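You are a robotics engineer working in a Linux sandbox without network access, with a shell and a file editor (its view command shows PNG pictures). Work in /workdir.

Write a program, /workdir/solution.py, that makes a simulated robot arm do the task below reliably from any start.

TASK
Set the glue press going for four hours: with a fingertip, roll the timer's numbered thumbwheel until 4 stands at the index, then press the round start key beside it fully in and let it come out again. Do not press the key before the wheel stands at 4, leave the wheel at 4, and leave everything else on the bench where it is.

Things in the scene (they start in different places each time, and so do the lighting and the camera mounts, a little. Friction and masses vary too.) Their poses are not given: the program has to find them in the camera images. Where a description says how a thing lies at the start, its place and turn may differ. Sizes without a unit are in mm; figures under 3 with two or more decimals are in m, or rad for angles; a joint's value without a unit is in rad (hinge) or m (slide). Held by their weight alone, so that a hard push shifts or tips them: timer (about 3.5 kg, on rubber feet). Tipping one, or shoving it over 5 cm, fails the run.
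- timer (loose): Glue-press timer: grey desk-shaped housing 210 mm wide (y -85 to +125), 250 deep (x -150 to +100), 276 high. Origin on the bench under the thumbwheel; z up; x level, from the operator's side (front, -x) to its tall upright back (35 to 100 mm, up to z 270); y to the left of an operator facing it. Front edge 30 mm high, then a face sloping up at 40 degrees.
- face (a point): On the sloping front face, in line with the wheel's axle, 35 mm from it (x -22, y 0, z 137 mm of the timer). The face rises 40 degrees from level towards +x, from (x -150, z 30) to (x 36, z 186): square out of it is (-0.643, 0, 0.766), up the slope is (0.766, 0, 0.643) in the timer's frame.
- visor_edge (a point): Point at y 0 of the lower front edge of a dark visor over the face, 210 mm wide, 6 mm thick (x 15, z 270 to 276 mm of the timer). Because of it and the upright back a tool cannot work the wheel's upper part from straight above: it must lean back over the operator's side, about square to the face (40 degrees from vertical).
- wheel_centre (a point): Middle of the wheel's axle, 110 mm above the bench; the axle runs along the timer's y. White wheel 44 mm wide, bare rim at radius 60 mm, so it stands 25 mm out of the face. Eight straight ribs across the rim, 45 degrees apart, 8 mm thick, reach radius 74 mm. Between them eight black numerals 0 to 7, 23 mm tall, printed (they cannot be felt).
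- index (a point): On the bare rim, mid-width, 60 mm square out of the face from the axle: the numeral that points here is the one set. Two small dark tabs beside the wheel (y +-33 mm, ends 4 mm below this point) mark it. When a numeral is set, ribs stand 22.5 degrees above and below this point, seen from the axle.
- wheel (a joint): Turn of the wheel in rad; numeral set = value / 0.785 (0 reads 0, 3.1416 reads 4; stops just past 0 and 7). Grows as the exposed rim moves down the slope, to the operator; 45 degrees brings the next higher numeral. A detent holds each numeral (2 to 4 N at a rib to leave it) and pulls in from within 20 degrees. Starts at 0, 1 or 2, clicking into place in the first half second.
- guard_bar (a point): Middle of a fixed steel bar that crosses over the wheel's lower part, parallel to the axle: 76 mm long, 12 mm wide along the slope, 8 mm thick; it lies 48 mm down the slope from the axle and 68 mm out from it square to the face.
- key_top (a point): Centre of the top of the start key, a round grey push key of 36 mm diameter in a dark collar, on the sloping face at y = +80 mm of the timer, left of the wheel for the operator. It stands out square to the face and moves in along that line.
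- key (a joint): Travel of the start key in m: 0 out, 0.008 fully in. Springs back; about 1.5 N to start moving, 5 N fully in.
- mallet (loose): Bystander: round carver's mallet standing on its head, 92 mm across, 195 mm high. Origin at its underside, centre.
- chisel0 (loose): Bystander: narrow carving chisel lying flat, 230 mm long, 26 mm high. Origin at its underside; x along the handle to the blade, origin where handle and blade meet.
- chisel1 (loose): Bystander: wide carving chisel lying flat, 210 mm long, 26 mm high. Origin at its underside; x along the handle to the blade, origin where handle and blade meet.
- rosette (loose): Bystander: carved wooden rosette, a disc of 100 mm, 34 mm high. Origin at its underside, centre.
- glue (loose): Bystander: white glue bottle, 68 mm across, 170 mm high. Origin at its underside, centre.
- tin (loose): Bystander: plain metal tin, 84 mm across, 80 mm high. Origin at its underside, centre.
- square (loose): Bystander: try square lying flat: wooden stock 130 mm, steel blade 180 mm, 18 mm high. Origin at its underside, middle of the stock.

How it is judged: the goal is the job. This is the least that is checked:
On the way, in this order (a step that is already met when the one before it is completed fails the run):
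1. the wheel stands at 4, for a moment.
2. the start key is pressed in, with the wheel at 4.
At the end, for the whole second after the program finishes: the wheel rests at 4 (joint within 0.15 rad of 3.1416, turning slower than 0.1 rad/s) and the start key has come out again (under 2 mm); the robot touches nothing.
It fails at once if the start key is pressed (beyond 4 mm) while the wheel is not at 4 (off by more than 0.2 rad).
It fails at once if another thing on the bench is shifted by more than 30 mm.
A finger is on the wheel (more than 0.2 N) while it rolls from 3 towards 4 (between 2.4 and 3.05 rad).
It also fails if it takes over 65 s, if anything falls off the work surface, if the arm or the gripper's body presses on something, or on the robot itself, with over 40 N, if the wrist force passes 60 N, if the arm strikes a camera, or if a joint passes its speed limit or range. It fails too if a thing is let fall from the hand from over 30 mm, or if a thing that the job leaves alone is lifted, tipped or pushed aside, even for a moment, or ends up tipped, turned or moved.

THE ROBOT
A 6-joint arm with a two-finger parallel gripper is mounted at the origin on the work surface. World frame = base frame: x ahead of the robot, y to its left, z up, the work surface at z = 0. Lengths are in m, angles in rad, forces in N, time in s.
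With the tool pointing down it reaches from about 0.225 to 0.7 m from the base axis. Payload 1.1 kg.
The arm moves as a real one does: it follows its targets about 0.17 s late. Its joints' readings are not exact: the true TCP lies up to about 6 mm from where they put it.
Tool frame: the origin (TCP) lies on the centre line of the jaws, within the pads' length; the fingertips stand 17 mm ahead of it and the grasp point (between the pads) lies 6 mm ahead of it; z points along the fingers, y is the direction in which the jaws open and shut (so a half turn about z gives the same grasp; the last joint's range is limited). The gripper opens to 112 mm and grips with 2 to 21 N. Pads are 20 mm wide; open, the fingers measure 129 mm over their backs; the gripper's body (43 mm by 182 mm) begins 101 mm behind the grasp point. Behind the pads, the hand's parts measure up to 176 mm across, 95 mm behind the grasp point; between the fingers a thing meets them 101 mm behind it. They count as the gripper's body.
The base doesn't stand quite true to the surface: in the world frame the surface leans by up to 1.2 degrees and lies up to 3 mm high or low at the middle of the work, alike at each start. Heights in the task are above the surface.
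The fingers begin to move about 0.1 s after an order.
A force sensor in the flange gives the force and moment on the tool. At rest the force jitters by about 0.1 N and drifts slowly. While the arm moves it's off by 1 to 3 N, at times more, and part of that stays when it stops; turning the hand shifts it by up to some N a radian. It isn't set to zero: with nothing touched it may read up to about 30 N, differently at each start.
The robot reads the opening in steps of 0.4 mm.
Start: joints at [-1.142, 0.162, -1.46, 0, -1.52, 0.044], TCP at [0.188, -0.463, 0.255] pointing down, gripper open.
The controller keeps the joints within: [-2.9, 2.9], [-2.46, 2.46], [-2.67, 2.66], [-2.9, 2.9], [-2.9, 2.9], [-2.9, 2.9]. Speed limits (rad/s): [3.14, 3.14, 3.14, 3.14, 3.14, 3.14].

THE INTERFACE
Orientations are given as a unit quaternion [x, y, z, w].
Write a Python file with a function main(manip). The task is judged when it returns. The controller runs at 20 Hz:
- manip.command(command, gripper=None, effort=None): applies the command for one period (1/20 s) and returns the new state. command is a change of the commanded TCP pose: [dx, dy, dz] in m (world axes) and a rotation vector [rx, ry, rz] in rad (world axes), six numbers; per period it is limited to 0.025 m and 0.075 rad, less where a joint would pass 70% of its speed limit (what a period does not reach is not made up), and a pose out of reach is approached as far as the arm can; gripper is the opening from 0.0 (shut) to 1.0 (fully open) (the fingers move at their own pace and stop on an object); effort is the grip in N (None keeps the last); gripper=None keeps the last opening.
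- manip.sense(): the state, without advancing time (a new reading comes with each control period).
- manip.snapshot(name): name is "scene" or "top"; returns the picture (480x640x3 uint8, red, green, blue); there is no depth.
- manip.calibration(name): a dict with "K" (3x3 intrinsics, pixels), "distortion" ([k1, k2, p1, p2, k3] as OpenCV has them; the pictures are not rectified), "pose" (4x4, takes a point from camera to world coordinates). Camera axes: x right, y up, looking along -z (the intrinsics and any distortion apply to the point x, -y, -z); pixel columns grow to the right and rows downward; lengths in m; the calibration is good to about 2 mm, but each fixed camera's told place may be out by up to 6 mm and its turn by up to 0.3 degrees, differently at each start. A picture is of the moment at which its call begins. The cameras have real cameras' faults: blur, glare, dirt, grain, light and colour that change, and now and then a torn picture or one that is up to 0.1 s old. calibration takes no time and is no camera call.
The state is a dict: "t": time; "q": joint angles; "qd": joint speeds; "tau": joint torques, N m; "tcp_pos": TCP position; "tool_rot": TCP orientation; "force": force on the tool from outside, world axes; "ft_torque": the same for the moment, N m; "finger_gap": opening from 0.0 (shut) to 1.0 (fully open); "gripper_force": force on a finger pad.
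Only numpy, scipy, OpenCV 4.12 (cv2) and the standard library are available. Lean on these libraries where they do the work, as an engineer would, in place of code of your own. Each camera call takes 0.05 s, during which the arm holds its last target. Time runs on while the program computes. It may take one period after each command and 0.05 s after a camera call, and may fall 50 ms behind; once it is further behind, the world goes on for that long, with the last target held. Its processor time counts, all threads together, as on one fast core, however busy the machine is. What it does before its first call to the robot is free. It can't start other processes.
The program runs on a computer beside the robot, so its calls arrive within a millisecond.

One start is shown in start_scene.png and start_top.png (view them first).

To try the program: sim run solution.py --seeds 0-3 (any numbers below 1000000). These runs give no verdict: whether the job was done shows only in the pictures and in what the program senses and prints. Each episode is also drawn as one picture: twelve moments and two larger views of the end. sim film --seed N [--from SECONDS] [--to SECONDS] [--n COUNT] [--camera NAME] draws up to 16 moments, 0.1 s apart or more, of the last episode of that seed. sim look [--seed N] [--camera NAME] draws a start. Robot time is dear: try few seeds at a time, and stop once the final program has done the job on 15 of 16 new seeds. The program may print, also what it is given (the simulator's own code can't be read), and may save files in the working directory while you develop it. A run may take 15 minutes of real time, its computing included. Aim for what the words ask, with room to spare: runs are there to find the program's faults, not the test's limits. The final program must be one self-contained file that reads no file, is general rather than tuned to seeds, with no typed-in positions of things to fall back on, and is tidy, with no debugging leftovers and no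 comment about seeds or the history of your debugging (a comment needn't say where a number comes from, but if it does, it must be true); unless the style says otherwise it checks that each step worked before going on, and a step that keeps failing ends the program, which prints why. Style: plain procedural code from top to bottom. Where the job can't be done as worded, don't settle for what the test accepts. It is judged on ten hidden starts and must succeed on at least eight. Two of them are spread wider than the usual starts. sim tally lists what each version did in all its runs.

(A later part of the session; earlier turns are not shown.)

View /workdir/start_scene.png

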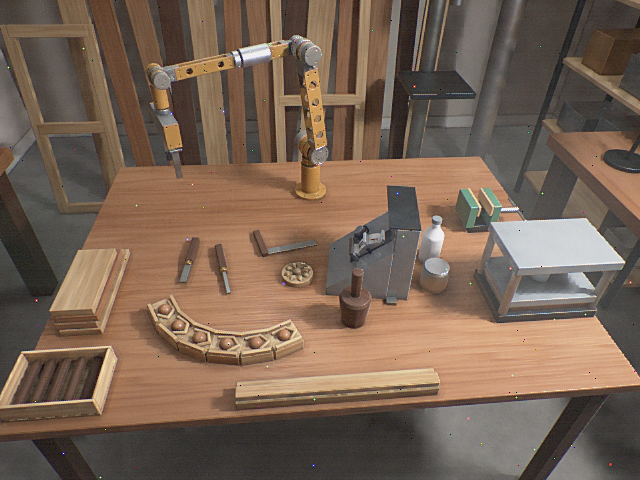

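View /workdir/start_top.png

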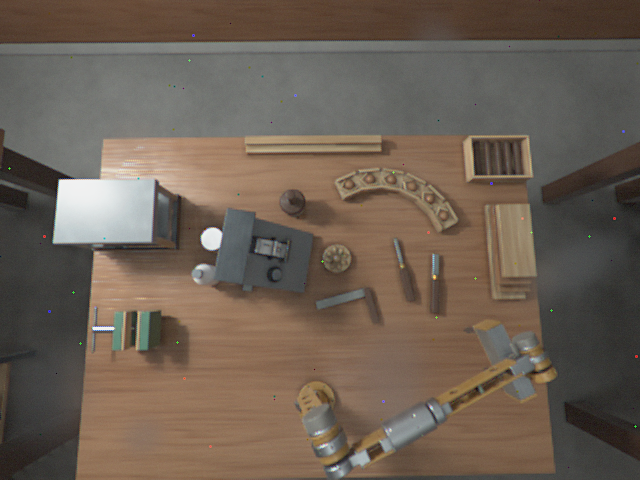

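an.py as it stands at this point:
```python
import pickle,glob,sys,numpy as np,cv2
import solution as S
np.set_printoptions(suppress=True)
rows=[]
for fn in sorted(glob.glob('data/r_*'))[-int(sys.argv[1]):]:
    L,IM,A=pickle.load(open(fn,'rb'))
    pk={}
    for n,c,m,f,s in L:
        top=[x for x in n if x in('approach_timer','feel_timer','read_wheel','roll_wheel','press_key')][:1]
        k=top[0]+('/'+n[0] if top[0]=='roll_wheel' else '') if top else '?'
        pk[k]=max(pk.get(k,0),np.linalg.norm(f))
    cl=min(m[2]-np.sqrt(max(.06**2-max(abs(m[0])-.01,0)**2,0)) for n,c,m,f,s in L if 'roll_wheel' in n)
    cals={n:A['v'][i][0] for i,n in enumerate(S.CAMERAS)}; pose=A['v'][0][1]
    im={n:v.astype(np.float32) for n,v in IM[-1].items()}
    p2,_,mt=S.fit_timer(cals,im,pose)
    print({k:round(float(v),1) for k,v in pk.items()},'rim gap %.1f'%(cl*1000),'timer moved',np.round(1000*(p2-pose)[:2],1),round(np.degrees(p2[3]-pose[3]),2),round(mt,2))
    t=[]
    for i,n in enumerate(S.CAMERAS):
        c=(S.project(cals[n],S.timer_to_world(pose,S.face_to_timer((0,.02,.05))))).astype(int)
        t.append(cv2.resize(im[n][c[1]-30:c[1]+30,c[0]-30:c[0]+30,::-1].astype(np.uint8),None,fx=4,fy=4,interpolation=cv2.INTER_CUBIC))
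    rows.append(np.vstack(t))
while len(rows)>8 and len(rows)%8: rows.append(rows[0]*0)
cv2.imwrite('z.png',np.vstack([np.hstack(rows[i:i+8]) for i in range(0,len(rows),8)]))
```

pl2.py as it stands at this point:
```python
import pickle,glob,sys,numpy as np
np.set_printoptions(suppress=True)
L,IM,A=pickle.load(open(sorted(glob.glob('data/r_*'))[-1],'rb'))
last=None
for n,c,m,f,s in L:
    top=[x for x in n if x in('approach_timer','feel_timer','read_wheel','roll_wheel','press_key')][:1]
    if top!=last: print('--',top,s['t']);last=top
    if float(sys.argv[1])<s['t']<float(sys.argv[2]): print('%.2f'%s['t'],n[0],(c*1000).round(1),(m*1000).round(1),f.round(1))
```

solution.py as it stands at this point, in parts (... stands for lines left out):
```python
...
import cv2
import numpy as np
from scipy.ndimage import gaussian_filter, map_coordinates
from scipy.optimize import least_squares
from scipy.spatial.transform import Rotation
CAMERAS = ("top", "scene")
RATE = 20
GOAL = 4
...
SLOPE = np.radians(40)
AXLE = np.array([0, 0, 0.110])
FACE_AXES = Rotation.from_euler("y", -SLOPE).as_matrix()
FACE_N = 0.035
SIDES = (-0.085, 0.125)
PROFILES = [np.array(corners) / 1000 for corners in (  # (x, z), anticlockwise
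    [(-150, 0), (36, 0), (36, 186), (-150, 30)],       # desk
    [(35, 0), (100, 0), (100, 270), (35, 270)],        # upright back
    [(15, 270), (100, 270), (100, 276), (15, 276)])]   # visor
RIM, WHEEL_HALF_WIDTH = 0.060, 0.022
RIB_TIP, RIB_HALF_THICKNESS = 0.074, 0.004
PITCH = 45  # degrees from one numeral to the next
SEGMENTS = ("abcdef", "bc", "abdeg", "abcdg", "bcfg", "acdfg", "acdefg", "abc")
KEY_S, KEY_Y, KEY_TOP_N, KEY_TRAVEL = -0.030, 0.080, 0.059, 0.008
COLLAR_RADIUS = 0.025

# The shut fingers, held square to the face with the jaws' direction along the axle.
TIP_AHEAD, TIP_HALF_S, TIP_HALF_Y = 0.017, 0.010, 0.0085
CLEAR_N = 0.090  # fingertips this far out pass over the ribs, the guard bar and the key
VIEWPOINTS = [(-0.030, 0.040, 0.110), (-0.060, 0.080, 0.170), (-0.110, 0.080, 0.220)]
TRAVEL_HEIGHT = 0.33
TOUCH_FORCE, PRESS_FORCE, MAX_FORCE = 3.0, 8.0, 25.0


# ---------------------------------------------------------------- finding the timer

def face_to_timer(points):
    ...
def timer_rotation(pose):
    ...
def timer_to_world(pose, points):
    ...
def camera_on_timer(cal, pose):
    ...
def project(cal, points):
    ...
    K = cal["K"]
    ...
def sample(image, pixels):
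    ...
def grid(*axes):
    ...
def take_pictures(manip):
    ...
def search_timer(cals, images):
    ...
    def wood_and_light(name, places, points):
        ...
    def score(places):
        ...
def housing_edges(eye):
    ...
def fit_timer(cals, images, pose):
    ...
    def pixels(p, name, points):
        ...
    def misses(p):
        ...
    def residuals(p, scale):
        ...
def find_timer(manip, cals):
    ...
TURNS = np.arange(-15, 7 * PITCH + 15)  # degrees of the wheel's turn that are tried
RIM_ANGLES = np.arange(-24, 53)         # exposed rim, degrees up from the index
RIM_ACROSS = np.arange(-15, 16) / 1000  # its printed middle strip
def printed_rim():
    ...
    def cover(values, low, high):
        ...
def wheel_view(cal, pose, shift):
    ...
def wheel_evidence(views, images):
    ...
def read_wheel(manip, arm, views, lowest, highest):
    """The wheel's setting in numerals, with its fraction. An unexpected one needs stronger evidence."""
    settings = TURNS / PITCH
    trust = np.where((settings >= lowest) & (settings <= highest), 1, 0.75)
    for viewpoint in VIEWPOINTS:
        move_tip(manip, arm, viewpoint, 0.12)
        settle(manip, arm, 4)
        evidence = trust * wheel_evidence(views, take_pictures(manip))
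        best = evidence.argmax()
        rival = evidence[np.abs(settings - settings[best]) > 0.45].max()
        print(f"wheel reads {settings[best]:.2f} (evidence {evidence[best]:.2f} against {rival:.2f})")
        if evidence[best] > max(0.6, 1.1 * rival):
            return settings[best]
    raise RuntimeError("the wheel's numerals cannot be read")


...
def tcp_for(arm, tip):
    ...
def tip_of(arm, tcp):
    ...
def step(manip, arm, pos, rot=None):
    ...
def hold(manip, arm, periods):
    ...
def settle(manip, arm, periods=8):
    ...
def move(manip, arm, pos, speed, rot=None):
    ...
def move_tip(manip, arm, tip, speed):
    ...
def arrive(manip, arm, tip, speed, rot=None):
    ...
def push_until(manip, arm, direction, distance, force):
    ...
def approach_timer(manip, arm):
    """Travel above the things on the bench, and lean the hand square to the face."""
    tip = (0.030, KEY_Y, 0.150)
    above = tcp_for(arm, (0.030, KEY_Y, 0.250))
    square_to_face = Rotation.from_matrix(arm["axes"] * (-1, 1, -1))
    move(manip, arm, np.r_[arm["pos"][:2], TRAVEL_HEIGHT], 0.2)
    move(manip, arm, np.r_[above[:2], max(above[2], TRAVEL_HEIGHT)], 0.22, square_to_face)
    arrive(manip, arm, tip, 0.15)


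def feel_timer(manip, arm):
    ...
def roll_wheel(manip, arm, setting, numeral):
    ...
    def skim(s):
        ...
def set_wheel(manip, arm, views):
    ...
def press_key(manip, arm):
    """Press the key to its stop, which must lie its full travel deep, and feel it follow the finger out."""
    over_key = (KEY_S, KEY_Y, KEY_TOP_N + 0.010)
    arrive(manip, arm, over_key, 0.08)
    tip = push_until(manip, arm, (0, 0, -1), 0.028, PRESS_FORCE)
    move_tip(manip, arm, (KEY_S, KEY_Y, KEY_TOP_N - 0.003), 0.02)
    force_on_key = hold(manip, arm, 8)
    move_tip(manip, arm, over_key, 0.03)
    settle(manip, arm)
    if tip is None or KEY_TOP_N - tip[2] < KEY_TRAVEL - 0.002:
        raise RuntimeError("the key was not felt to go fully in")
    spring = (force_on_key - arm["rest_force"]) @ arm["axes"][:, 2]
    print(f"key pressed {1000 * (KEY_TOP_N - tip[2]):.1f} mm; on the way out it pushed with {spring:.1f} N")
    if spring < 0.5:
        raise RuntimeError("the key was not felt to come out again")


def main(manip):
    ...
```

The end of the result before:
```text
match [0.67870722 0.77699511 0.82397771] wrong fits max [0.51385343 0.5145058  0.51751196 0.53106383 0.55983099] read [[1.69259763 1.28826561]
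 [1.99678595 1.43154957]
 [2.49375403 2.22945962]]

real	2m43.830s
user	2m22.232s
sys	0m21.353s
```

```bash
cd /workdir; python3 - <<'E'
import cv2,glob,pickle,numpy as np
cal,ims,s=pickle.load(open(sorted(glob.glob('data/g_*'))[7],'rb'))
a=cv2.resize(ims['scene'][0][...,::-1],(600,450)).mean(-1)
for i in range(6,10):
    b=cv2.imread('pics/film_12_%d.png'%i)[675:1125,600:1200].mean(-1); print(i,np.corrcoef(a.ravel(),b.ravel())[0,1])
E
```

```text
6 0.4506736594535508
7 0.8398361016479882
8 0.516717019125586
9 0.5075868615464556
```

```bash
cd /workdir; cat solution.py wrap.py > run1.py; sim run run1.py --seeds 7; sed -i 's/^    p2,_,mt/    p2,_,mt/' an.py; python3 an.py 1; python3 pl2.py 20.5 24 | awk 'NR%2==0'
```

```text
seed 7: ran (43.34 s, 1.59 s of it while the program computed)
  peaks (forces smoothed over 0.04 s; joint_speed as a share of its limit): {'wrist_N': 9.49, 'joint_speed': 0.26}
  printed:
    timer at (0.560, 0.140), turned 98 degrees
    face felt +1.9 mm from where it was seen
    key's collar felt -3.2 mm from where it was seen
    wheel's side felt -2.8 mm from where it was seen
    wheel reads 0.98 (evidence 3.41 against 1.17)
    wheel reads 1.98 (evidence 3.71 against 1.31)
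    wheel reads 2.98 (evidence 3.55 against 1.71)
    wheel reads 3.98 (evidence 3.51 against 1.58)
    key pressed 8.0 mm; on the way out it pushed with 3.8 N
    wheel reads 3.98 (evidence 3.55 against 1.60)
    done: the wheel stands at 4 and the key has been pressed
    q range [-1.14  0.14 -1.64  0.   -1.97  0.04] [-0.08  0.51 -1.2   0.69 -1.45  1.27]
seed 7 drawn, picture: /workdir/pics/film_19_7.png
1 run
{'approach_timer': 4.1, 'feel_timer': 8.7, 'read_wheel': 2.8, 'roll_wheel/move': 2.6, 'roll_wheel/hold': 1.9, 'roll_wheel/roll_wheel': 5.3, 'press_key': 9.7} rim gap 2.8 timer moved [ 3.7 -2.3] 0.08 0.71
-- ['feel_timer'] 6.5917
-- ['roll_wheel'] 19.6417
20.59 hold [51.5  0.  90. ] [51.9  0.5 90.2] [0.9 0.6 0.1]
20.69 hold [51.5  0.  90. ] [51.8  0.1 90.2] [1.  0.6 0.6]
20.79 hold [51.5  0.  90. ] [51.7 -0.1 90. ] [0.8 0.4 0.5]
20.89 move [51.7 -0.1 87.9] [51.7 -0.2 89.9] [-0.1 -0.2 -0.2]
20.99 move [51.7 -0.  82.1] [51.5 -1.  89.8] [ 0.  -0.1 -0.2]
21.09 move [51.6 -0.  73.8] [50.5 -2.  87.9] [-0.1  0.4 -0.9]
21.19 move [51.6 -0.  65.1] [49.8 -1.6 81.3] [ 0.4 -0.6  0.5]
21.29 move [51.5 -0.  57.9] [50.5 -1.1 71.9] [-0.1 -0.3 -0.9]
21.39 move [51.5 -0.  53.8] [51.5 -0.5 62.9] [ 0.  -0.9 -0.1]
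21.49 roll_wheel [51.5  0.  53.2] [53.5 -0.  55.5] [ 0.8  0.4 -1. ]
21.59 roll_wheel [47.9 -0.  53.2] [52.8 -0.1 53.3] [-0.3 -0.4 -1. ]
21.69 roll_wheel [44.3 -0.  53.7] [51.1 -0.1 52.4] [ 0.5 -0.4 -0.6]
21.79 roll_wheel [40.7  0.  56.1] [47.7 -0.2 52.7] [-0.1 -0.5 -0.2]
21.89 roll_wheel [37.   0.  58.1] [43.4  0.  54. ] [ 0.  -0.3  0.7]
21.99 roll_wheel [33.4 -0.  59.7] [40.9  0.4 54.9] [ 2.2 -0.9 -1.7]
22.09 roll_wheel [29.8  0.  61.1] [38.9  0.4 55.9] [ 4.  -0.6 -3.4]
22.19 roll_wheel [26.2 -0.  62.3] [34.2  0.4 57.8] [ 3.4 -0.6 -3.2]
22.29 roll_wheel [22.6 -0.  63.2] [29.5  0.5 59.7] [ 1.7 -0.8 -1.8]
22.39 roll_wheel [18.9 -0.  63.8] [24.9  0.5 61.6] [ 2.  -0.7 -1.8]
22.49 roll_wheel [15.3  0.  64.3] [19.7  0.5 63.2] [ 1.5 -0.5 -2.3]
22.59 roll_wheel [11.7 -0.  64.5] [15.5  0.4 64.5] [ 1.5  0.1 -1.1]
22.69 roll_wheel [ 8.1 -0.  64.5] [11.9  0.2 65.2] [ 0.9 -1.  -1.8]
22.79 roll_wheel [ 4.5 -0.  64.5] [ 8.5 -0.1 65.5] [ 0.7 -0.1 -0.3]
22.89 roll_wheel [ 0.9 -0.  64.5] [ 5.  -0.2 65.7] [ 1.8  0.  -0.4]
22.99 roll_wheel [-2.8  0.  64.5] [ 1.7 -0.2 65.5] [ 0.6 -0.1  0.2]
23.09 roll_wheel [-6.4  0.  64.5] [-1.5 -0.2 65.1] [ 0.8 -0.1  0.1]
23.19 roll_wheel [-10.    0.   64.5] [-4.7 -0.2 64.9] [ 0.5 -0.4 -1.1]
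23.29 hold [-10.    0.   64.5] [-8.  -0.2 64.7] [-1.   0.  -0.6]
23.39 hold [-10.    0.   64.5] [-10.1  -0.1  65. ] [ 0.3  0.8 -1. ]
23.49 move [-9.4 -0.  69.3] [-11.3  -0.2  65.8] [-0.3  0.4 -1.3]
23.59 move [-8.2 -0.  80.1] [-10.7  -0.2  67.9] [-0.1 -0.9 -0.8]
23.69 move [-7.1 -0.  88.7] [-8.2 -0.3 72.9] [ 0.  -0.6 -1.9]
-- ['read_wheel'] 23.7917
23.84 move [-9.7  4.7 92.3] [-9.1 -0.3 85. ] [-0.4  0.  -0.8]
23.94 move [-16.5  16.5  98.3] [-10.4   1.8  90.6] [-0.9 -1.  -1.2]
-- ['roll_wheel'] 24.9417
-- ['roll_wheel'] 30.2417
-- ['press_key'] 35.5417
```

```bash
cd /workdir; cat > mv.py <<'E'
import pickle,glob,sys,numpy as np,cv2,solution as S
for fn in sorted(glob.glob('data/r_*'))[-int(sys.argv[1]):]:
    L,IM,A=pickle.load(open(fn,'rb'));o=[]
    for i,n in enumerate(S.CAMERAS):
        cal,pose,sh=A['v'][i]
        P=(S.project(cal,S.timer_to_world(pose,np.array([(x,y,.276) for x in(.015,.1) for y in S.SIDES])))+sh).astype(np.float32)
        g=[cv2.normalize(im[n].astype(np.float32).mean(-1),None,0,255,cv2.NORM_MINMAX).astype(np.uint8) for im in(IM[0],IM[-1])]
        Q,_,_=cv2.calcOpticalFlowPyrLK(g[0],g[1],P,None,winSize=(15,15),maxLevel=0);o.append(np.median(Q-P,0))
    print('visor corners moved px',np.round(np.ravel(o),2))
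E
python3 mv.py 5
cat > half.py <<'E'

_rw=roll_wheel; _n=[0]
def roll_wheel(manip,arm,setting,numeral):
    _n[0]+=1
    if _n[0]>1: return _rw(manip,arm,setting,numeral)
    arrive(manip,arm,(.05,0,CLEAR_N),.12); move_tip(manip,arm,(.05,0,.058),.06); move_tip(manip,arm,(.03,0,.063),.02); move_tip(manip,arm,(.0140,0,.065),.008); hold(manip,arm,8)
    move_tip(manip,arm,(.022,0,.066),.02);move_tip(manip,arm,(.022,0,CLEAR_N),.06)
E
cat solution.py half.py wrap.py > run1.py; sim run run1.py --seeds 7
```

```text
visor corners moved px [ 0.01  0.05 -0.04  0.01]
visor corners moved px [-0.01 -0.05  0.   -0.  ]
visor corners moved px [ 0.07  0.08 -0.01 -0.01]
visor corners moved px [ 0.01 -0.02 -0.01  0.05]
visor corners moved px [ 0.01 -0.04  0.01 -0.  ]
seed 7: ran (48.48 s, 0.68 s of it while the program computed)
  peaks (forces smoothed over 0.04 s; joint_speed as a share of its limit): {'wrist_N': 9.53, 'joint_speed': 0.26}
  printed:
    timer at (0.560, 0.140), turned 98 degrees
    face felt +1.9 mm from where it was seen
    key's collar felt -3.1 mm from where it was seen
    wheel's side felt -2.8 mm from where it was seen
    wheel reads 0.98 (evidence 3.40 against 1.16)
    wheel reads 1.49 (evidence 3.07 against 0.92)
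    wheel reads 1.98 (evidence 3.76 against 1.29)
    wheel reads 2.98 (evidence 3.52 against 1.72)
    wheel reads 3.98 (evidence 3.50 against 1.57)
    key pressed 8.0 mm; on the way out it pushed with 3.3 N
    wheel reads 3.98 (evidence 3.48 against 1.58)
    done: the wheel stands at 4 and the key has been pressed
    q range [-1.14  0.14 -1.64  0.   -1.97  0.04] [-0.08  0.51 -1.2   0.69 -1.45  1.27]
seed 7 drawn, picture: /workdir/pics/film_20_7.png
1 run
```

```bash
cd /workdir; python3 - <<'E'
s=open('solution.py').read()
a=s.index("    arrive(manip, arm, over_key, 0.08)"); b=s.index("    spring = (")
s=s[:a]+'''    for force in (PRESS_FORCE, 1.5 * PRESS_FORCE):
        arrive(manip, arm, over_key, 0.08)
        tip = push_until(manip, arm, (0, 0, -1), 0.028, force)
        move_tip(manip, arm, (KEY_S, KEY_Y, KEY_TOP_N - 0.003), 0.02)
        force_on_key = hold(manip, arm, 8)
        move_tip(manip, arm, over_key, 0.03)
        settle(manip, arm)
        if tip is not None and KEY_TOP_N - tip[2] > KEY_TRAVEL - 0.002:
            break
    else:
        raise RuntimeError("the key was not felt to go fully in")
'''+s[b:]
s=s.replace('''    tip = (0.030, KEY_Y, 0.150)
''','').replace("arrive(manip, arm, tip, 0.15)","arrive(manip, arm, (0.030, KEY_Y, 0.150), 0.15)")
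s=s.replace("KEY_S, KEY_Y, KEY_TOP_N, KEY_TRAVEL = -0.030, 0.080, 0.059, 0.008","KEY_S, KEY_Y, KEY_TOP_N = -0.030, 0.080, 0.059  # centre of the key's top, in the face frame\nKEY_TRAVEL = 0.008")
s=s.replace("VIEWPOINTS = [","# Places for the fingertips that leave the wheel in the cameras' view, nearest first.\nVIEWPOINTS = [")
s=s.replace("""        print(f"wheel reads {settings[best]:.2f} (evidence {evidence[best]:.2f} against {rival:.2f})")
        if evidence[best] > max(0.6, 1.1 * rival):
""","""        if evidence[best] > max(0.6, 1.1 * rival):
            print(f"wheel reads {settings[best]:.2f}")
""")
open('solution.py','w').write(s)
E
sed -n '/^def approach_timer/,$p' solution.py; sim run solution.py --seeds 1000-1007 | grep -v drawn
```

```text
def approach_timer(manip, arm):
    """Travel above the things on the bench, and lean the hand square to the face."""
    above = tcp_for(arm, (0.030, KEY_Y, 0.250))
    square_to_face = Rotation.from_matrix(arm["axes"] * (-1, 1, -1))
    move(manip, arm, np.r_[arm["pos"][:2], TRAVEL_HEIGHT], 0.2)
    move(manip, arm, np.r_[above[:2], max(above[2], TRAVEL_HEIGHT)], 0.22, square_to_face)
    arrive(manip, arm, (0.030, KEY_Y, 0.150), 0.15)


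def feel_timer(manip, arm):
    """Correct the face frame by touching the face (n), the key's fixed collar (s) and the wheel's side (y)."""
    margin = 0.016
    for what, axis, expected in (("face", 2, FACE_N),
                                 ("key's collar", 0, KEY_S + COLLAR_RADIUS + TIP_HALF_S),
                                 ("wheel's side", 1, WHEEL_HALF_WIDTH + TIP_HALF_Y)):
        start = np.array([0.030, KEY_Y, FACE_N + 0.005])
        start[axis] = expected + margin
        arrive(manip, arm, start, 0.08)
        tip = push_until(manip, arm, -np.eye(3)[axis], 2 * margin + 0.006, TOUCH_FORCE)
        if tip is None:
            raise RuntimeError(f"the {what} was not felt where the cameras put it")
        print(f"{what} felt {1000 * (tip[axis] - expected):+.1f} mm from where it was seen")
        arm["origin"] = arm["origin"] + arm["axes"][:, axis] * (tip[axis] - expected)
        move_tip(manip, arm, start, 0.06)
    move_tip(manip, arm, (start[0], start[1], CLEAR_N), 0.1)


def roll_wheel(manip, arm, setting, numeral):
    """Push one rib down the slope, skimming over the rim, until the next numeral is at the index."""
    def skim(s):
        nearest = np.clip(abs(s) - TIP_HALF_S, 0, 0.035)
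        return s, 0, np.sqrt(RIM ** 2 - nearest ** 2) + 0.0045

    rib = np.radians((numeral - setting - 0.5) * PITCH)
    first = RIB_TIP * np.sin(rib) + RIB_HALF_THICKNESS + TIP_HALF_S + 0.008
    last = -0.010  # leaves the rib about 2 degrees short of its detent
    arrive(manip, arm, (first, 0, CLEAR_N), 0.12)
    move_tip(manip, arm, skim(first), 0.06)
    for s in np.linspace(first, last, int((first - last) / 0.035 * RATE)):
        step(manip, arm, tcp_for(arm, skim(s)))
    hold(manip, arm, 4)
    move_tip(manip, arm, (last + 0.003, 0, CLEAR_N), 0.08)


def set_wheel(manip, arm, views):
    setting = read_wheel(manip, arm, views, -0.4, 2.7)
    misses = 0
    while abs(setting - GOAL) > 0.15:
        if setting > GOAL:
            raise RuntimeError(f"the wheel stands past {GOAL}, so the key is left alone")
        numeral = int(np.floor(setting + 0.15)) + 1
        roll_wheel(manip, arm, setting, numeral)
        setting = read_wheel(manip, arm, views, setting - 0.3, numeral + 0.3)
        misses += setting < numeral - 0.15
        if misses >= 3:
            raise RuntimeError("the wheel does not follow the finger")


def press_key(manip, arm):
    """Press the key to its stop, which must lie its full travel deep, and feel it follow the finger out."""
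    over_key = (KEY_S, KEY_Y, KEY_TOP_N + 0.010)
    for force in (PRESS_FORCE, 1.5 * PRESS_FORCE):
        arrive(manip, arm, over_key, 0.08)
        tip = push_until(manip, arm, (0, 0, -1), 0.028, force)
        move_tip(manip, arm, (KEY_S, KEY_Y, KEY_TOP_N - 0.003), 0.02)
        force_on_key = hold(manip, arm, 8)
        move_tip(manip, arm, over_key, 0.03)
        settle(manip, arm)
        if tip is not None and KEY_TOP_N - tip[2] > KEY_TRAVEL - 0.002:
            break
    else:
        raise RuntimeError("the key was not felt to go fully in")
    spring = (force_on_key - arm["rest_force"]) @ arm["axes"][:, 2]
    print(f"key pressed {1000 * (KEY_TOP_N - tip[2]):.1f} mm; on the way out it pushed with {spring:.1f} N")
    if spring < 0.5:
        raise RuntimeError("the key was not felt to come out again")


def main(manip):
    state = manip.sense()
    arm = dict(pos=state["tcp_pos"].copy(), rot=Rotation.from_quat(state["tool_rot"]),
               state=state, rest_force=state["force"])
    cals = {name: manip.calibration(name) for name in CAMERAS}
    try:
        pose, shifts = find_timer(manip, cals)
        print(f"timer at ({pose[0]:.3f}, {pose[1]:.3f}), turned {np.degrees(pose[3]):.0f} degrees")
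        views = {name: wheel_view(cals[name], pose, shifts[name]) for name in CAMERAS}
        arm.update(origin=timer_to_world(pose, AXLE), axes=timer_rotation(pose) @ FACE_AXES)
        approach_timer(manip, arm)
        feel_timer(manip, arm)
        set_wheel(manip, arm, views)
        press_key(manip, arm)
        if abs(read_wheel(manip, arm, views, GOAL - 0.3, GOAL + 0.3) - GOAL) > 0.15:
            raise RuntimeError(f"the wheel has left {GOAL}")
        print(f"done: the wheel stands at {GOAL} and the key has been pressed")
    except RuntimeError as reason:
        print("stopped:", reason)
seed 1000: ran (41.78 s, 0.72 s of it while the program computed)
  peaks (forces smoothed over 0.04 s; joint_speed as a share of its limit): {'wrist_N': 9.96, 'joint_speed': 0.31}
  printed:
    timer at (0.560, 0.064), turned 82 degrees
    face felt -1.5 mm from where it was seen
    key's collar felt -1.4 mm from where it was seen
    wheel's side felt -0.2 mm from where it was seen
    wheel reads 1.00
    wheel reads 2.00
    wheel reads 2.98
    wheel reads 4.00
    key pressed 8.3 mm; on the way out it pushed with 4.6 N
    wheel reads 4.00
    done: the wheel stands at 4 and the key has been pressed
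seed 1001: ran (47.11 s, 0.96 s of it while the program computed)
  peaks (forces smoothed over 0.04 s; joint_speed as a share of its limit): {'wrist_N': 10.35, 'joint_speed': 0.24}
  printed:
    timer at (0.493, -0.014), turned 105 degrees
    face felt -0.1 mm from where it was seen
    key's collar felt -0.6 mm from where it was seen
    wheel's side felt -0.0 mm from where it was seen
    wheel reads 0.00
    wheel reads 1.00
    wheel reads 2.00
    wheel reads 3.00
    wheel reads 4.00
    key pressed 8.1 mm; on the way out it pushed with 2.2 N
    wheel reads 4.00
    done: the wheel stands at 4 and the key has been pressed
seed 1002: ran (42.04 s, 0.79 s of it while the program computed)
  peaks (forces smoothed over 0.04 s; joint_speed as a share of its limit): {'wrist_N': 12.27, 'joint_speed': 0.31}
  printed:
    timer at (0.529, 0.054), turned 85 degrees
    face felt -1.8 mm from where it was seen
    key's collar felt -3.5 mm from where it was seen
    wheel's side felt -0.3 mm from where it was seen
    wheel reads 1.00
    wheel reads 2.00
    wheel reads 3.00
    wheel reads 4.00
    key pressed 8.3 mm; on the way out it pushed with 4.0 N
    wheel reads 4.00
    done: the wheel stands at 4 and the key has been pressed
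seed 1003: ran (41.01 s, 0.91 s of it while the program computed)
  peaks (forces smoothed over 0.04 s; joint_speed as a share of its limit): {'wrist_N': 9.94, 'joint_speed': 0.3}
  printed:
    timer at (0.528, -0.037), turned 112 degrees
    face felt +4.7 mm from where it was seen
    key's collar felt -6.9 mm from where it was seen
    wheel's side felt -2.1 mm from where it was seen
    wheel reads 1.56
    wheel reads 2.02
    wheel reads 3.02
    wheel reads 4.02
    key pressed 8.6 mm; on the way out it pushed with 3.4 N
    wheel reads 4.02
    done: the wheel stands at 4 and the key has been pressed
seed 1004: ran (41.01 s, 0.71 s of it while the program computed)
  peaks (forces smoothed over 0.04 s; joint_speed as a share of its limit): {'wrist_N': 10.93, 'joint_speed': 0.3}
  printed:
    timer at (0.504, 0.044), turned 88 degrees
    face felt +2.6 mm from where it was seen
    key's collar felt +0.1 mm from where it was seen
    wheel's side felt +2.1 mm from where it was seen
    wheel reads 1.00
    wheel reads 2.00
    wheel reads 3.00
    wheel reads 4.00
    key pressed 8.3 mm; on the way out it pushed with 2.8 N
    wheel reads 4.00
    done: the wheel stands at 4 and the key has been pressed
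seed 1005: ran (36.94 s, 1.59 s of it while the program computed)
  peaks (forces smoothed over 0.04 s; joint_speed as a share of its limit): {'wrist_N': 12.65, 'joint_speed': 0.35}
  printed:
    timer at (0.541, 0.051), turned 68 degrees
    face felt -0.4 mm from where it was seen
    key's collar felt +5.1 mm from where it was seen
    wheel's side felt -0.6 mm from where it was seen
    wheel reads 2.00
    wheel reads 2.98
    wheel reads 4.00
    key pressed 8.3 mm; on the way out it pushed with 2.4 N
    wheel reads 4.00
    done: the wheel stands at 4 and the key has been pressed
seed 1006: ran (38.36 s, 1.46 s of it while the program computed)
  peaks (forces smoothed over 0.04 s; joint_speed as a share of its limit): {'wrist_N': 12.83, 'joint_speed': 0.31}
  printed:
    timer at (0.594, 0.111), turned 77 degrees
    face felt +0.5 mm from where it was seen
    key's collar felt -6.5 mm from where it was seen
    wheel's side felt -3.9 mm from where it was seen
    wheel reads 2.00
    wheel reads 3.00
    wheel reads 4.00
    key pressed 8.3 mm; on the way out it pushed with 3.8 N
    wheel reads 4.00
    done: the wheel stands at 4 and the key has been pressed
seed 1007: ran (43.03 s, 0.82 s of it while the program computed)
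  peaks (forces smoothed over 0.04 s; joint_speed as a share of its limit): {'wrist_N': 14.54, 'joint_speed': 0.34}
  printed:
    timer at (0.534, 0.118), turned 66 degrees
    face felt +0.7 mm from where it was seen
    key's collar felt -0.7 mm from where it was seen
    wheel's side felt -3.3 mm from where it was seen
    wheel reads 0.98
    wheel reads 1.98
    wheel reads 2.98
    wheel reads 4.00
    key pressed 8.4 mm; on the way out it pushed with 3.0 N
    wheel reads 3.98
    done: the wheel stands at 4 and the key has been pressed
8 run
```

```bash
cd /workdir; sim run solution.py --seeds 1008-1015 | grep -v drawn; sim tally
python3 - <<'E'
import cv2,glob,numpy as np
F=[sorted(glob.glob('pics/film_*_%d.png'%i))[-1] for i in range(1000,1016)]
T=[cv2.resize(cv2.imread(f)[675:1125,0:600][140:320,170:410],None,fx=2,fy=2,interpolation=cv2.INTER_CUBIC) for f in F]
cv2.imwrite('z.png',np.vstack([np.hstack(T[i:i+4]) for i in range(0,16,4)]))
T=[]
for f in F:
    im=cv2.imread(f);a,b=im[0:225,0:300],im[450:675,900:1200]
    T.append(cv2.resize(np.clip(cv2.absdiff(a,b).astype(int)*3,0,255).astype(np.uint8),None,fx=1.6,fy=1.6))
cv2.imwrite('z2.png',np.vstack([np.hstack(T[i:i+4]) for i in range(0,16,4)]))
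E
```

View /workdir/z.png

View /workdir/z2.png

```text
seed 1008: ran (37.45 s, 1.45 s of it while the program computed)
  peaks (forces smoothed over 0.04 s; joint_speed as a share of its limit): {'wrist_N': 9.25, 'joint_speed': 0.21}
  printed:
    timer at (0.437, 0.243), turned 124 degrees
    face felt +2.2 mm from where it was seen
    key's collar felt -2.8 mm from where it was seen
    wheel's side felt +4.4 mm from where it was seen
    wheel reads 1.98
    wheel reads 2.98
    wheel reads 3.98
    key pressed 8.1 mm; on the way out it pushed with 3.2 N
    wheel reads 3.98
    done: the wheel stands at 4 and the key has been pressed
seed 1009: ran (42.34 s, 0.59 s of it while the program computed)
  peaks (forces smoothed over 0.04 s; joint_speed as a share of its limit): {'wrist_N': 10.09, 'joint_speed': 0.25}
  printed:
    timer at (0.620, 0.126), turned 96 degrees
    face felt +2.4 mm from where it was seen
    key's collar felt -2.9 mm from where it was seen
    wheel's side felt +0.1 mm from where it was seen
    wheel reads 0.98
    wheel reads 1.98
    wheel reads 2.98
    wheel reads 4.00
    key pressed 8.4 mm; on the way out it pushed with 3.6 N
    wheel reads 4.00
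    done: the wheel stands at 4 and the key has been pressed
seed 1010: ran (37.8 s, 0.7 s of it while the program computed)
  peaks (forces smoothed over 0.04 s; joint_speed as a share of its limit): {'wrist_N': 8.41, 'joint_speed': 0.53}
  printed:
    timer at (0.596, 0.155), turned 126 degrees
    face felt +3.9 mm from where it was seen
    key's collar felt -4.9 mm from where it was seen
    wheel's side felt -1.6 mm from where it was seen
    wheel reads 1.98
    wheel reads 2.98
    wheel reads 3.98
    key pressed 8.1 mm; on the way out it pushed with 2.7 N
    wheel reads 3.98
    done: the wheel stands at 4 and the key has been pressed
seed 1011: ran (46.88 s, 1.13 s of it while the program computed)
  peaks (forces smoothed over 0.04 s; joint_speed as a share of its limit): {'wrist_N': 9.79, 'joint_speed': 0.29}
  printed:
    timer at (0.560, 0.038), turned 87 degrees
    face felt +0.6 mm from where it was seen
    key's collar felt -2.5 mm from where it was seen
    wheel's side felt +3.0 mm from where it was seen
    wheel reads 0.00
    wheel reads 1.00
    wheel reads 2.00
    wheel reads 3.00
    wheel reads 4.00
    key pressed 7.9 mm; on the way out it pushed with 3.7 N
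    wheel reads 4.00
    done: the wheel stands at 4 and the key has been pressed
seed 1012: ran (43.26 s, 1.51 s of it while the program computed)
  peaks (forces smoothed over 0.04 s; joint_speed as a share of its limit): {'wrist_N': 11.62, 'joint_speed': 0.27}
  printed:
    timer at (0.525, 0.098), turned 94 degrees
    face felt -3.8 mm from where it was seen
    key's collar felt -2.1 mm from where it was seen
    wheel's side felt +0.0 mm from where it was seen
    wheel reads 0.98
    wheel reads 1.98
    wheel reads 2.98
    wheel reads 3.98
    key pressed 8.2 mm; on the way out it pushed with 2.4 N
    wheel reads 3.98
    done: the wheel stands at 4 and the key has been pressed
seed 1013: ran (40.93 s, 0.72 s of it while the program computed)
  peaks (forces smoothed over 0.04 s; joint_speed as a share of its limit): {'wrist_N': 12.42, 'joint_speed': 0.31}
  printed:
    timer at (0.555, 0.070), turned 81 degrees
    face felt -0.4 mm from where it was seen
    key's collar felt +2.5 mm from where it was seen
    wheel's side felt -3.7 mm from where it was seen
    wheel reads 1.44
    wheel reads 1.98
    wheel reads 2.98
    wheel reads 3.98
    key pressed 8.4 mm; on the way out it pushed with 4.0 N
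    wheel reads 3.98
    done: the wheel stands at 4 and the key has been pressed
seed 1014: ran (41.72 s, 0.57 s of it while the program computed)
  peaks (forces smoothed over 0.04 s; joint_speed as a share of its limit): {'wrist_N': 10.61, 'joint_speed': 0.21}
  printed:
    timer at (0.469, 0.123), turned 119 degrees
    face felt +3.5 mm from where it was seen
    key's collar felt -1.3 mm from where it was seen
    wheel's side felt +1.2 mm from where it was seen
    wheel reads 0.98
    wheel reads 1.98
    wheel reads 2.98
    wheel reads 3.98
    key pressed 8.3 mm; on the way out it pushed with 3.3 N
    wheel reads 3.98
    done: the wheel stands at 4 and the key has been pressed
seed 1015: ran (47.36 s, 0.71 s of it while the program computed)
  peaks (forces smoothed over 0.04 s; joint_speed as a share of its limit): {'wrist_N': 10.25, 'joint_speed': 0.26}
  printed:
    timer at (0.511, 0.103), turned 96 degrees
    face felt +1.8 mm from where it was seen
    key's collar felt -2.4 mm from where it was seen
    wheel's side felt -2.6 mm from where it was seen
    wheel reads -0.02
    wheel reads 1.00
    wheel reads 1.98
    wheel reads 2.98
    wheel reads 3.98
    key pressed 8.4 mm; on the way out it pushed with 3.5 N
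    wheel reads 3.98
    done: the wheel stands at 4 and the key has been pressed
8 run
version 1, grab.py: 2 runs, on seeds 0-1; peak wrist force 0 N, highest fall 0 mm, largest shift of a thing to be left alone 0 mm
version 2, grab.py: 10 runs, on seeds 2-11; peak wrist force 0 N, highest fall 0 mm, largest shift of a thing to be left alone 0 mm
version 3, run1.py: 1 runs, on seeds 0; peak wrist force 7 N, highest fall 0 mm, largest shift of a thing to be left alone 0 mm
version 4, run1.py: 1 runs, on seeds 0; peak wrist force 13 N, highest fall 0 mm, largest shift of a thing to be left alone 0 mm
version 5, run1.py: 4 runs, on seeds 1-4; peak wrist force 14 N, highest fall 0 mm, largest shift of a thing to be left alone 0 mm
version 6, run1.py: 1 runs, on seeds 7; peak wrist force 10 N, highest fall 0 mm, largest shift of a thing to be left alone 0 mm
version 7, run1.py: 1 runs, on seeds 7; peak wrist force 10 N, highest fall 0 mm, largest shift of a thing to be left alone 0 mm
version 8, solution.py as it stands: 16 runs, on seeds 1000-1015; peak wrist force 14 N, highest fall 0 mm, largest shift of a thing to be left alone 0 mm
```

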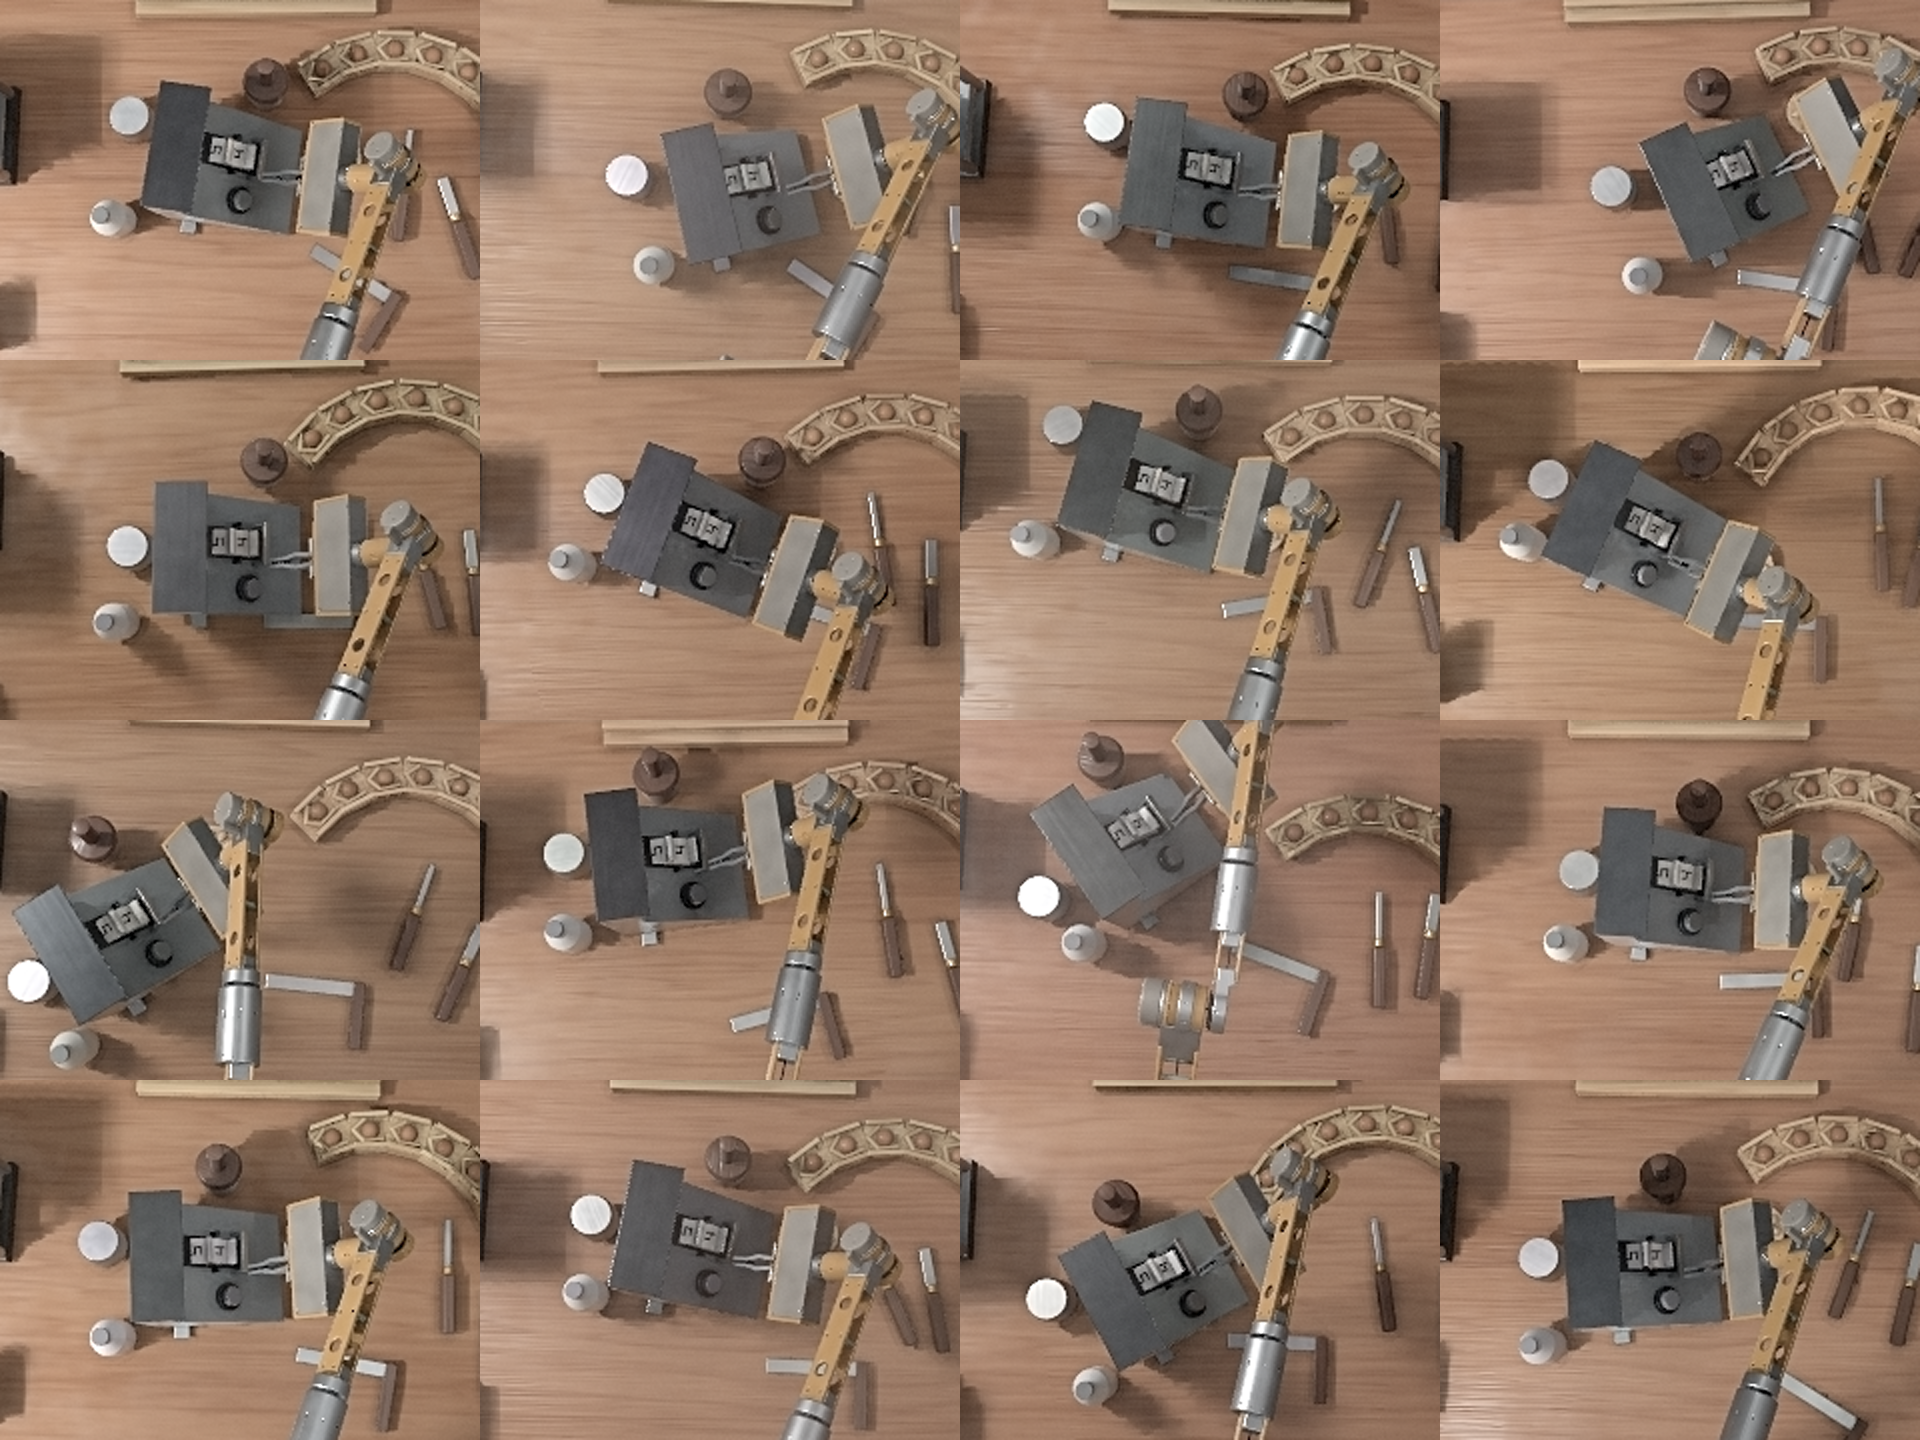

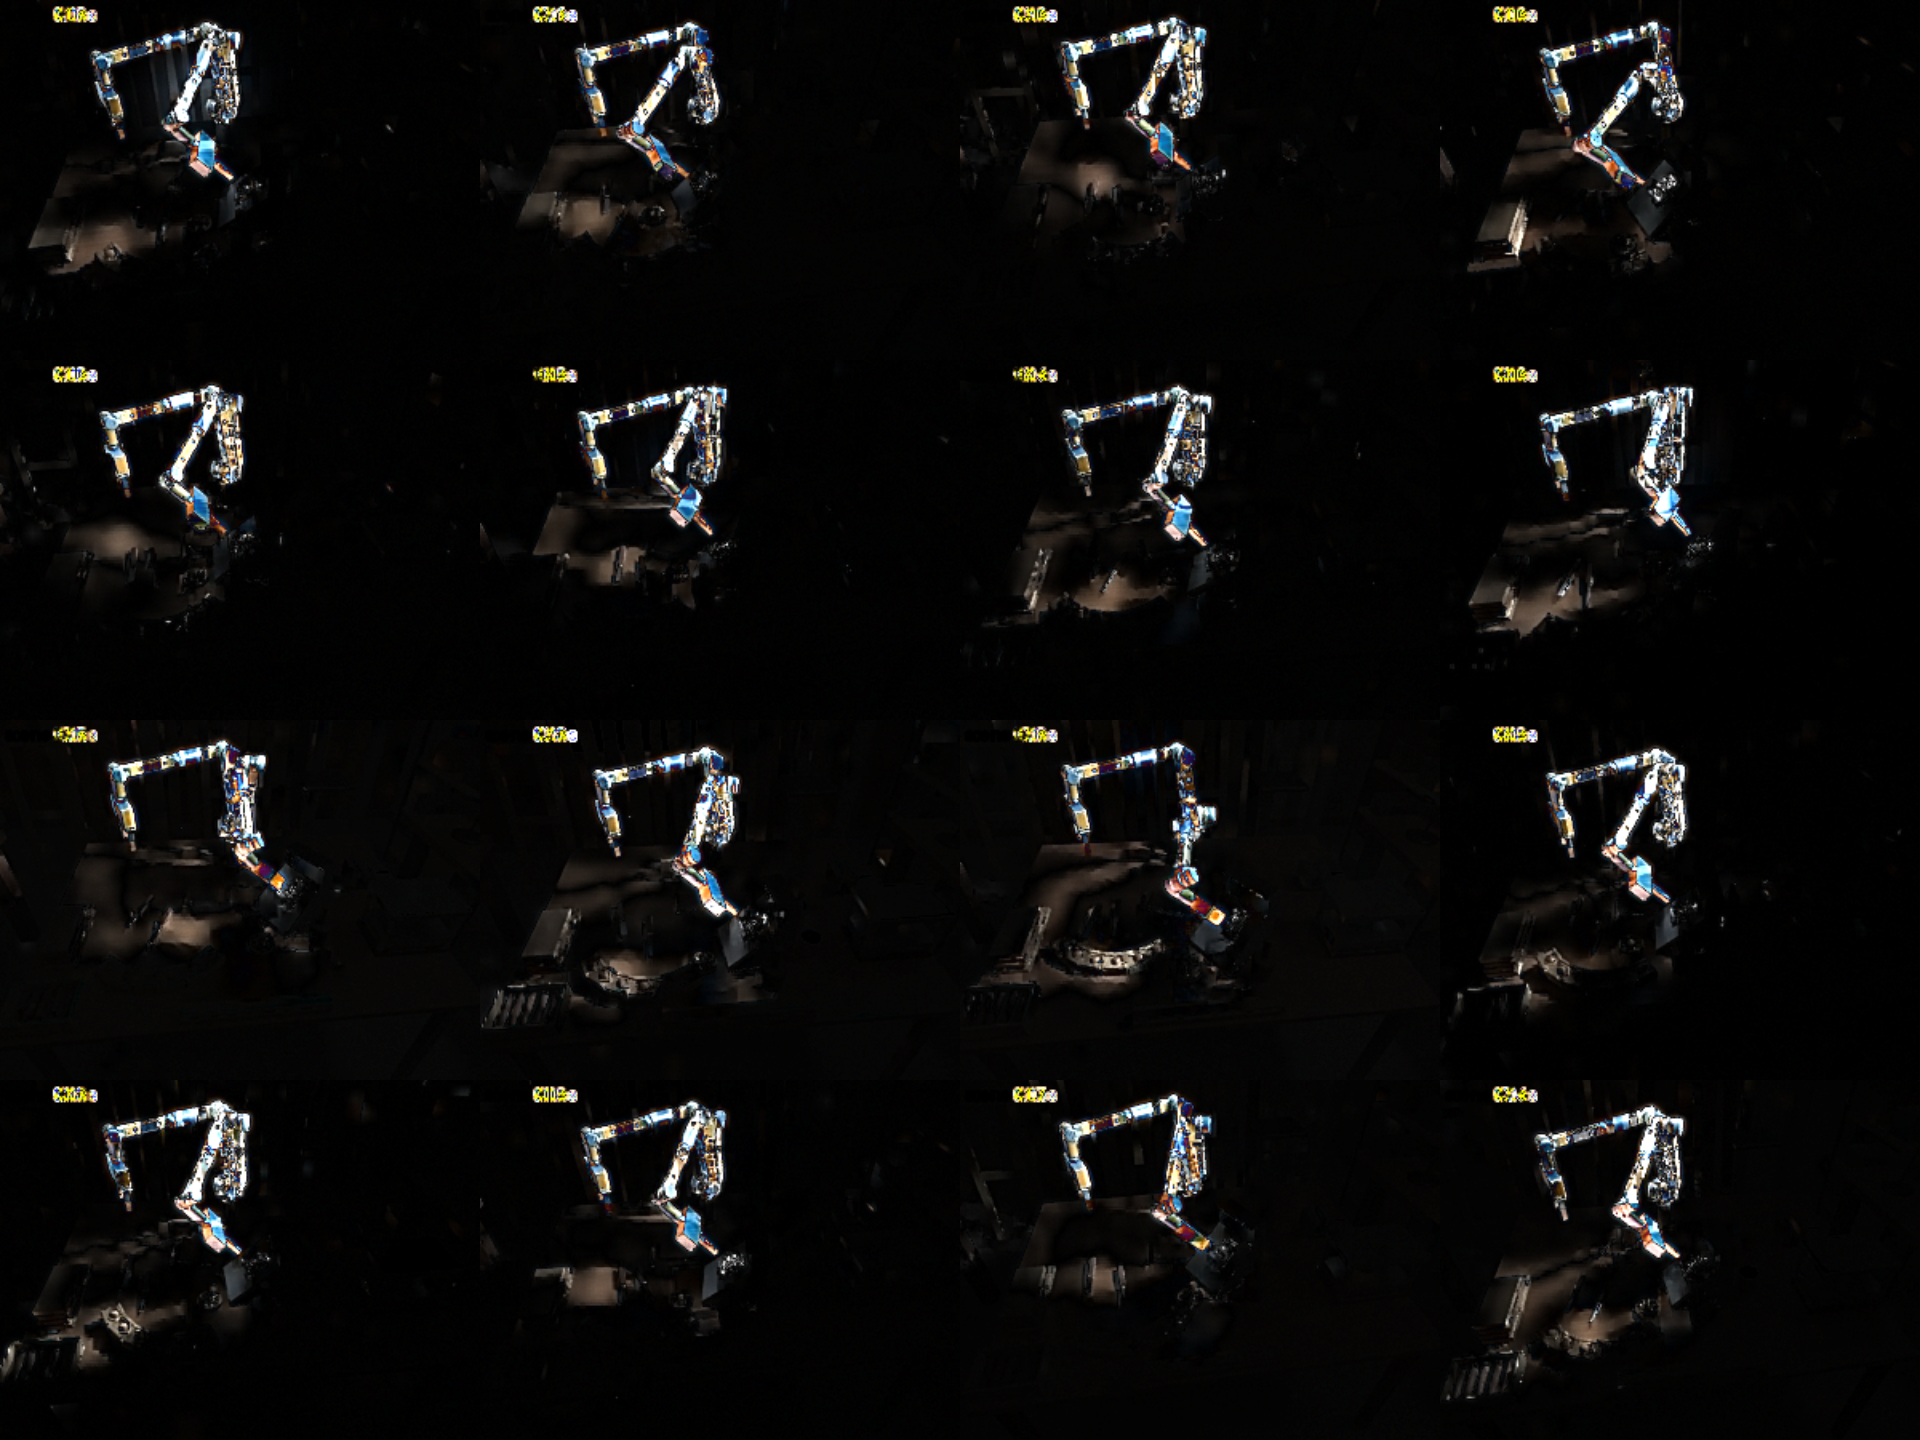

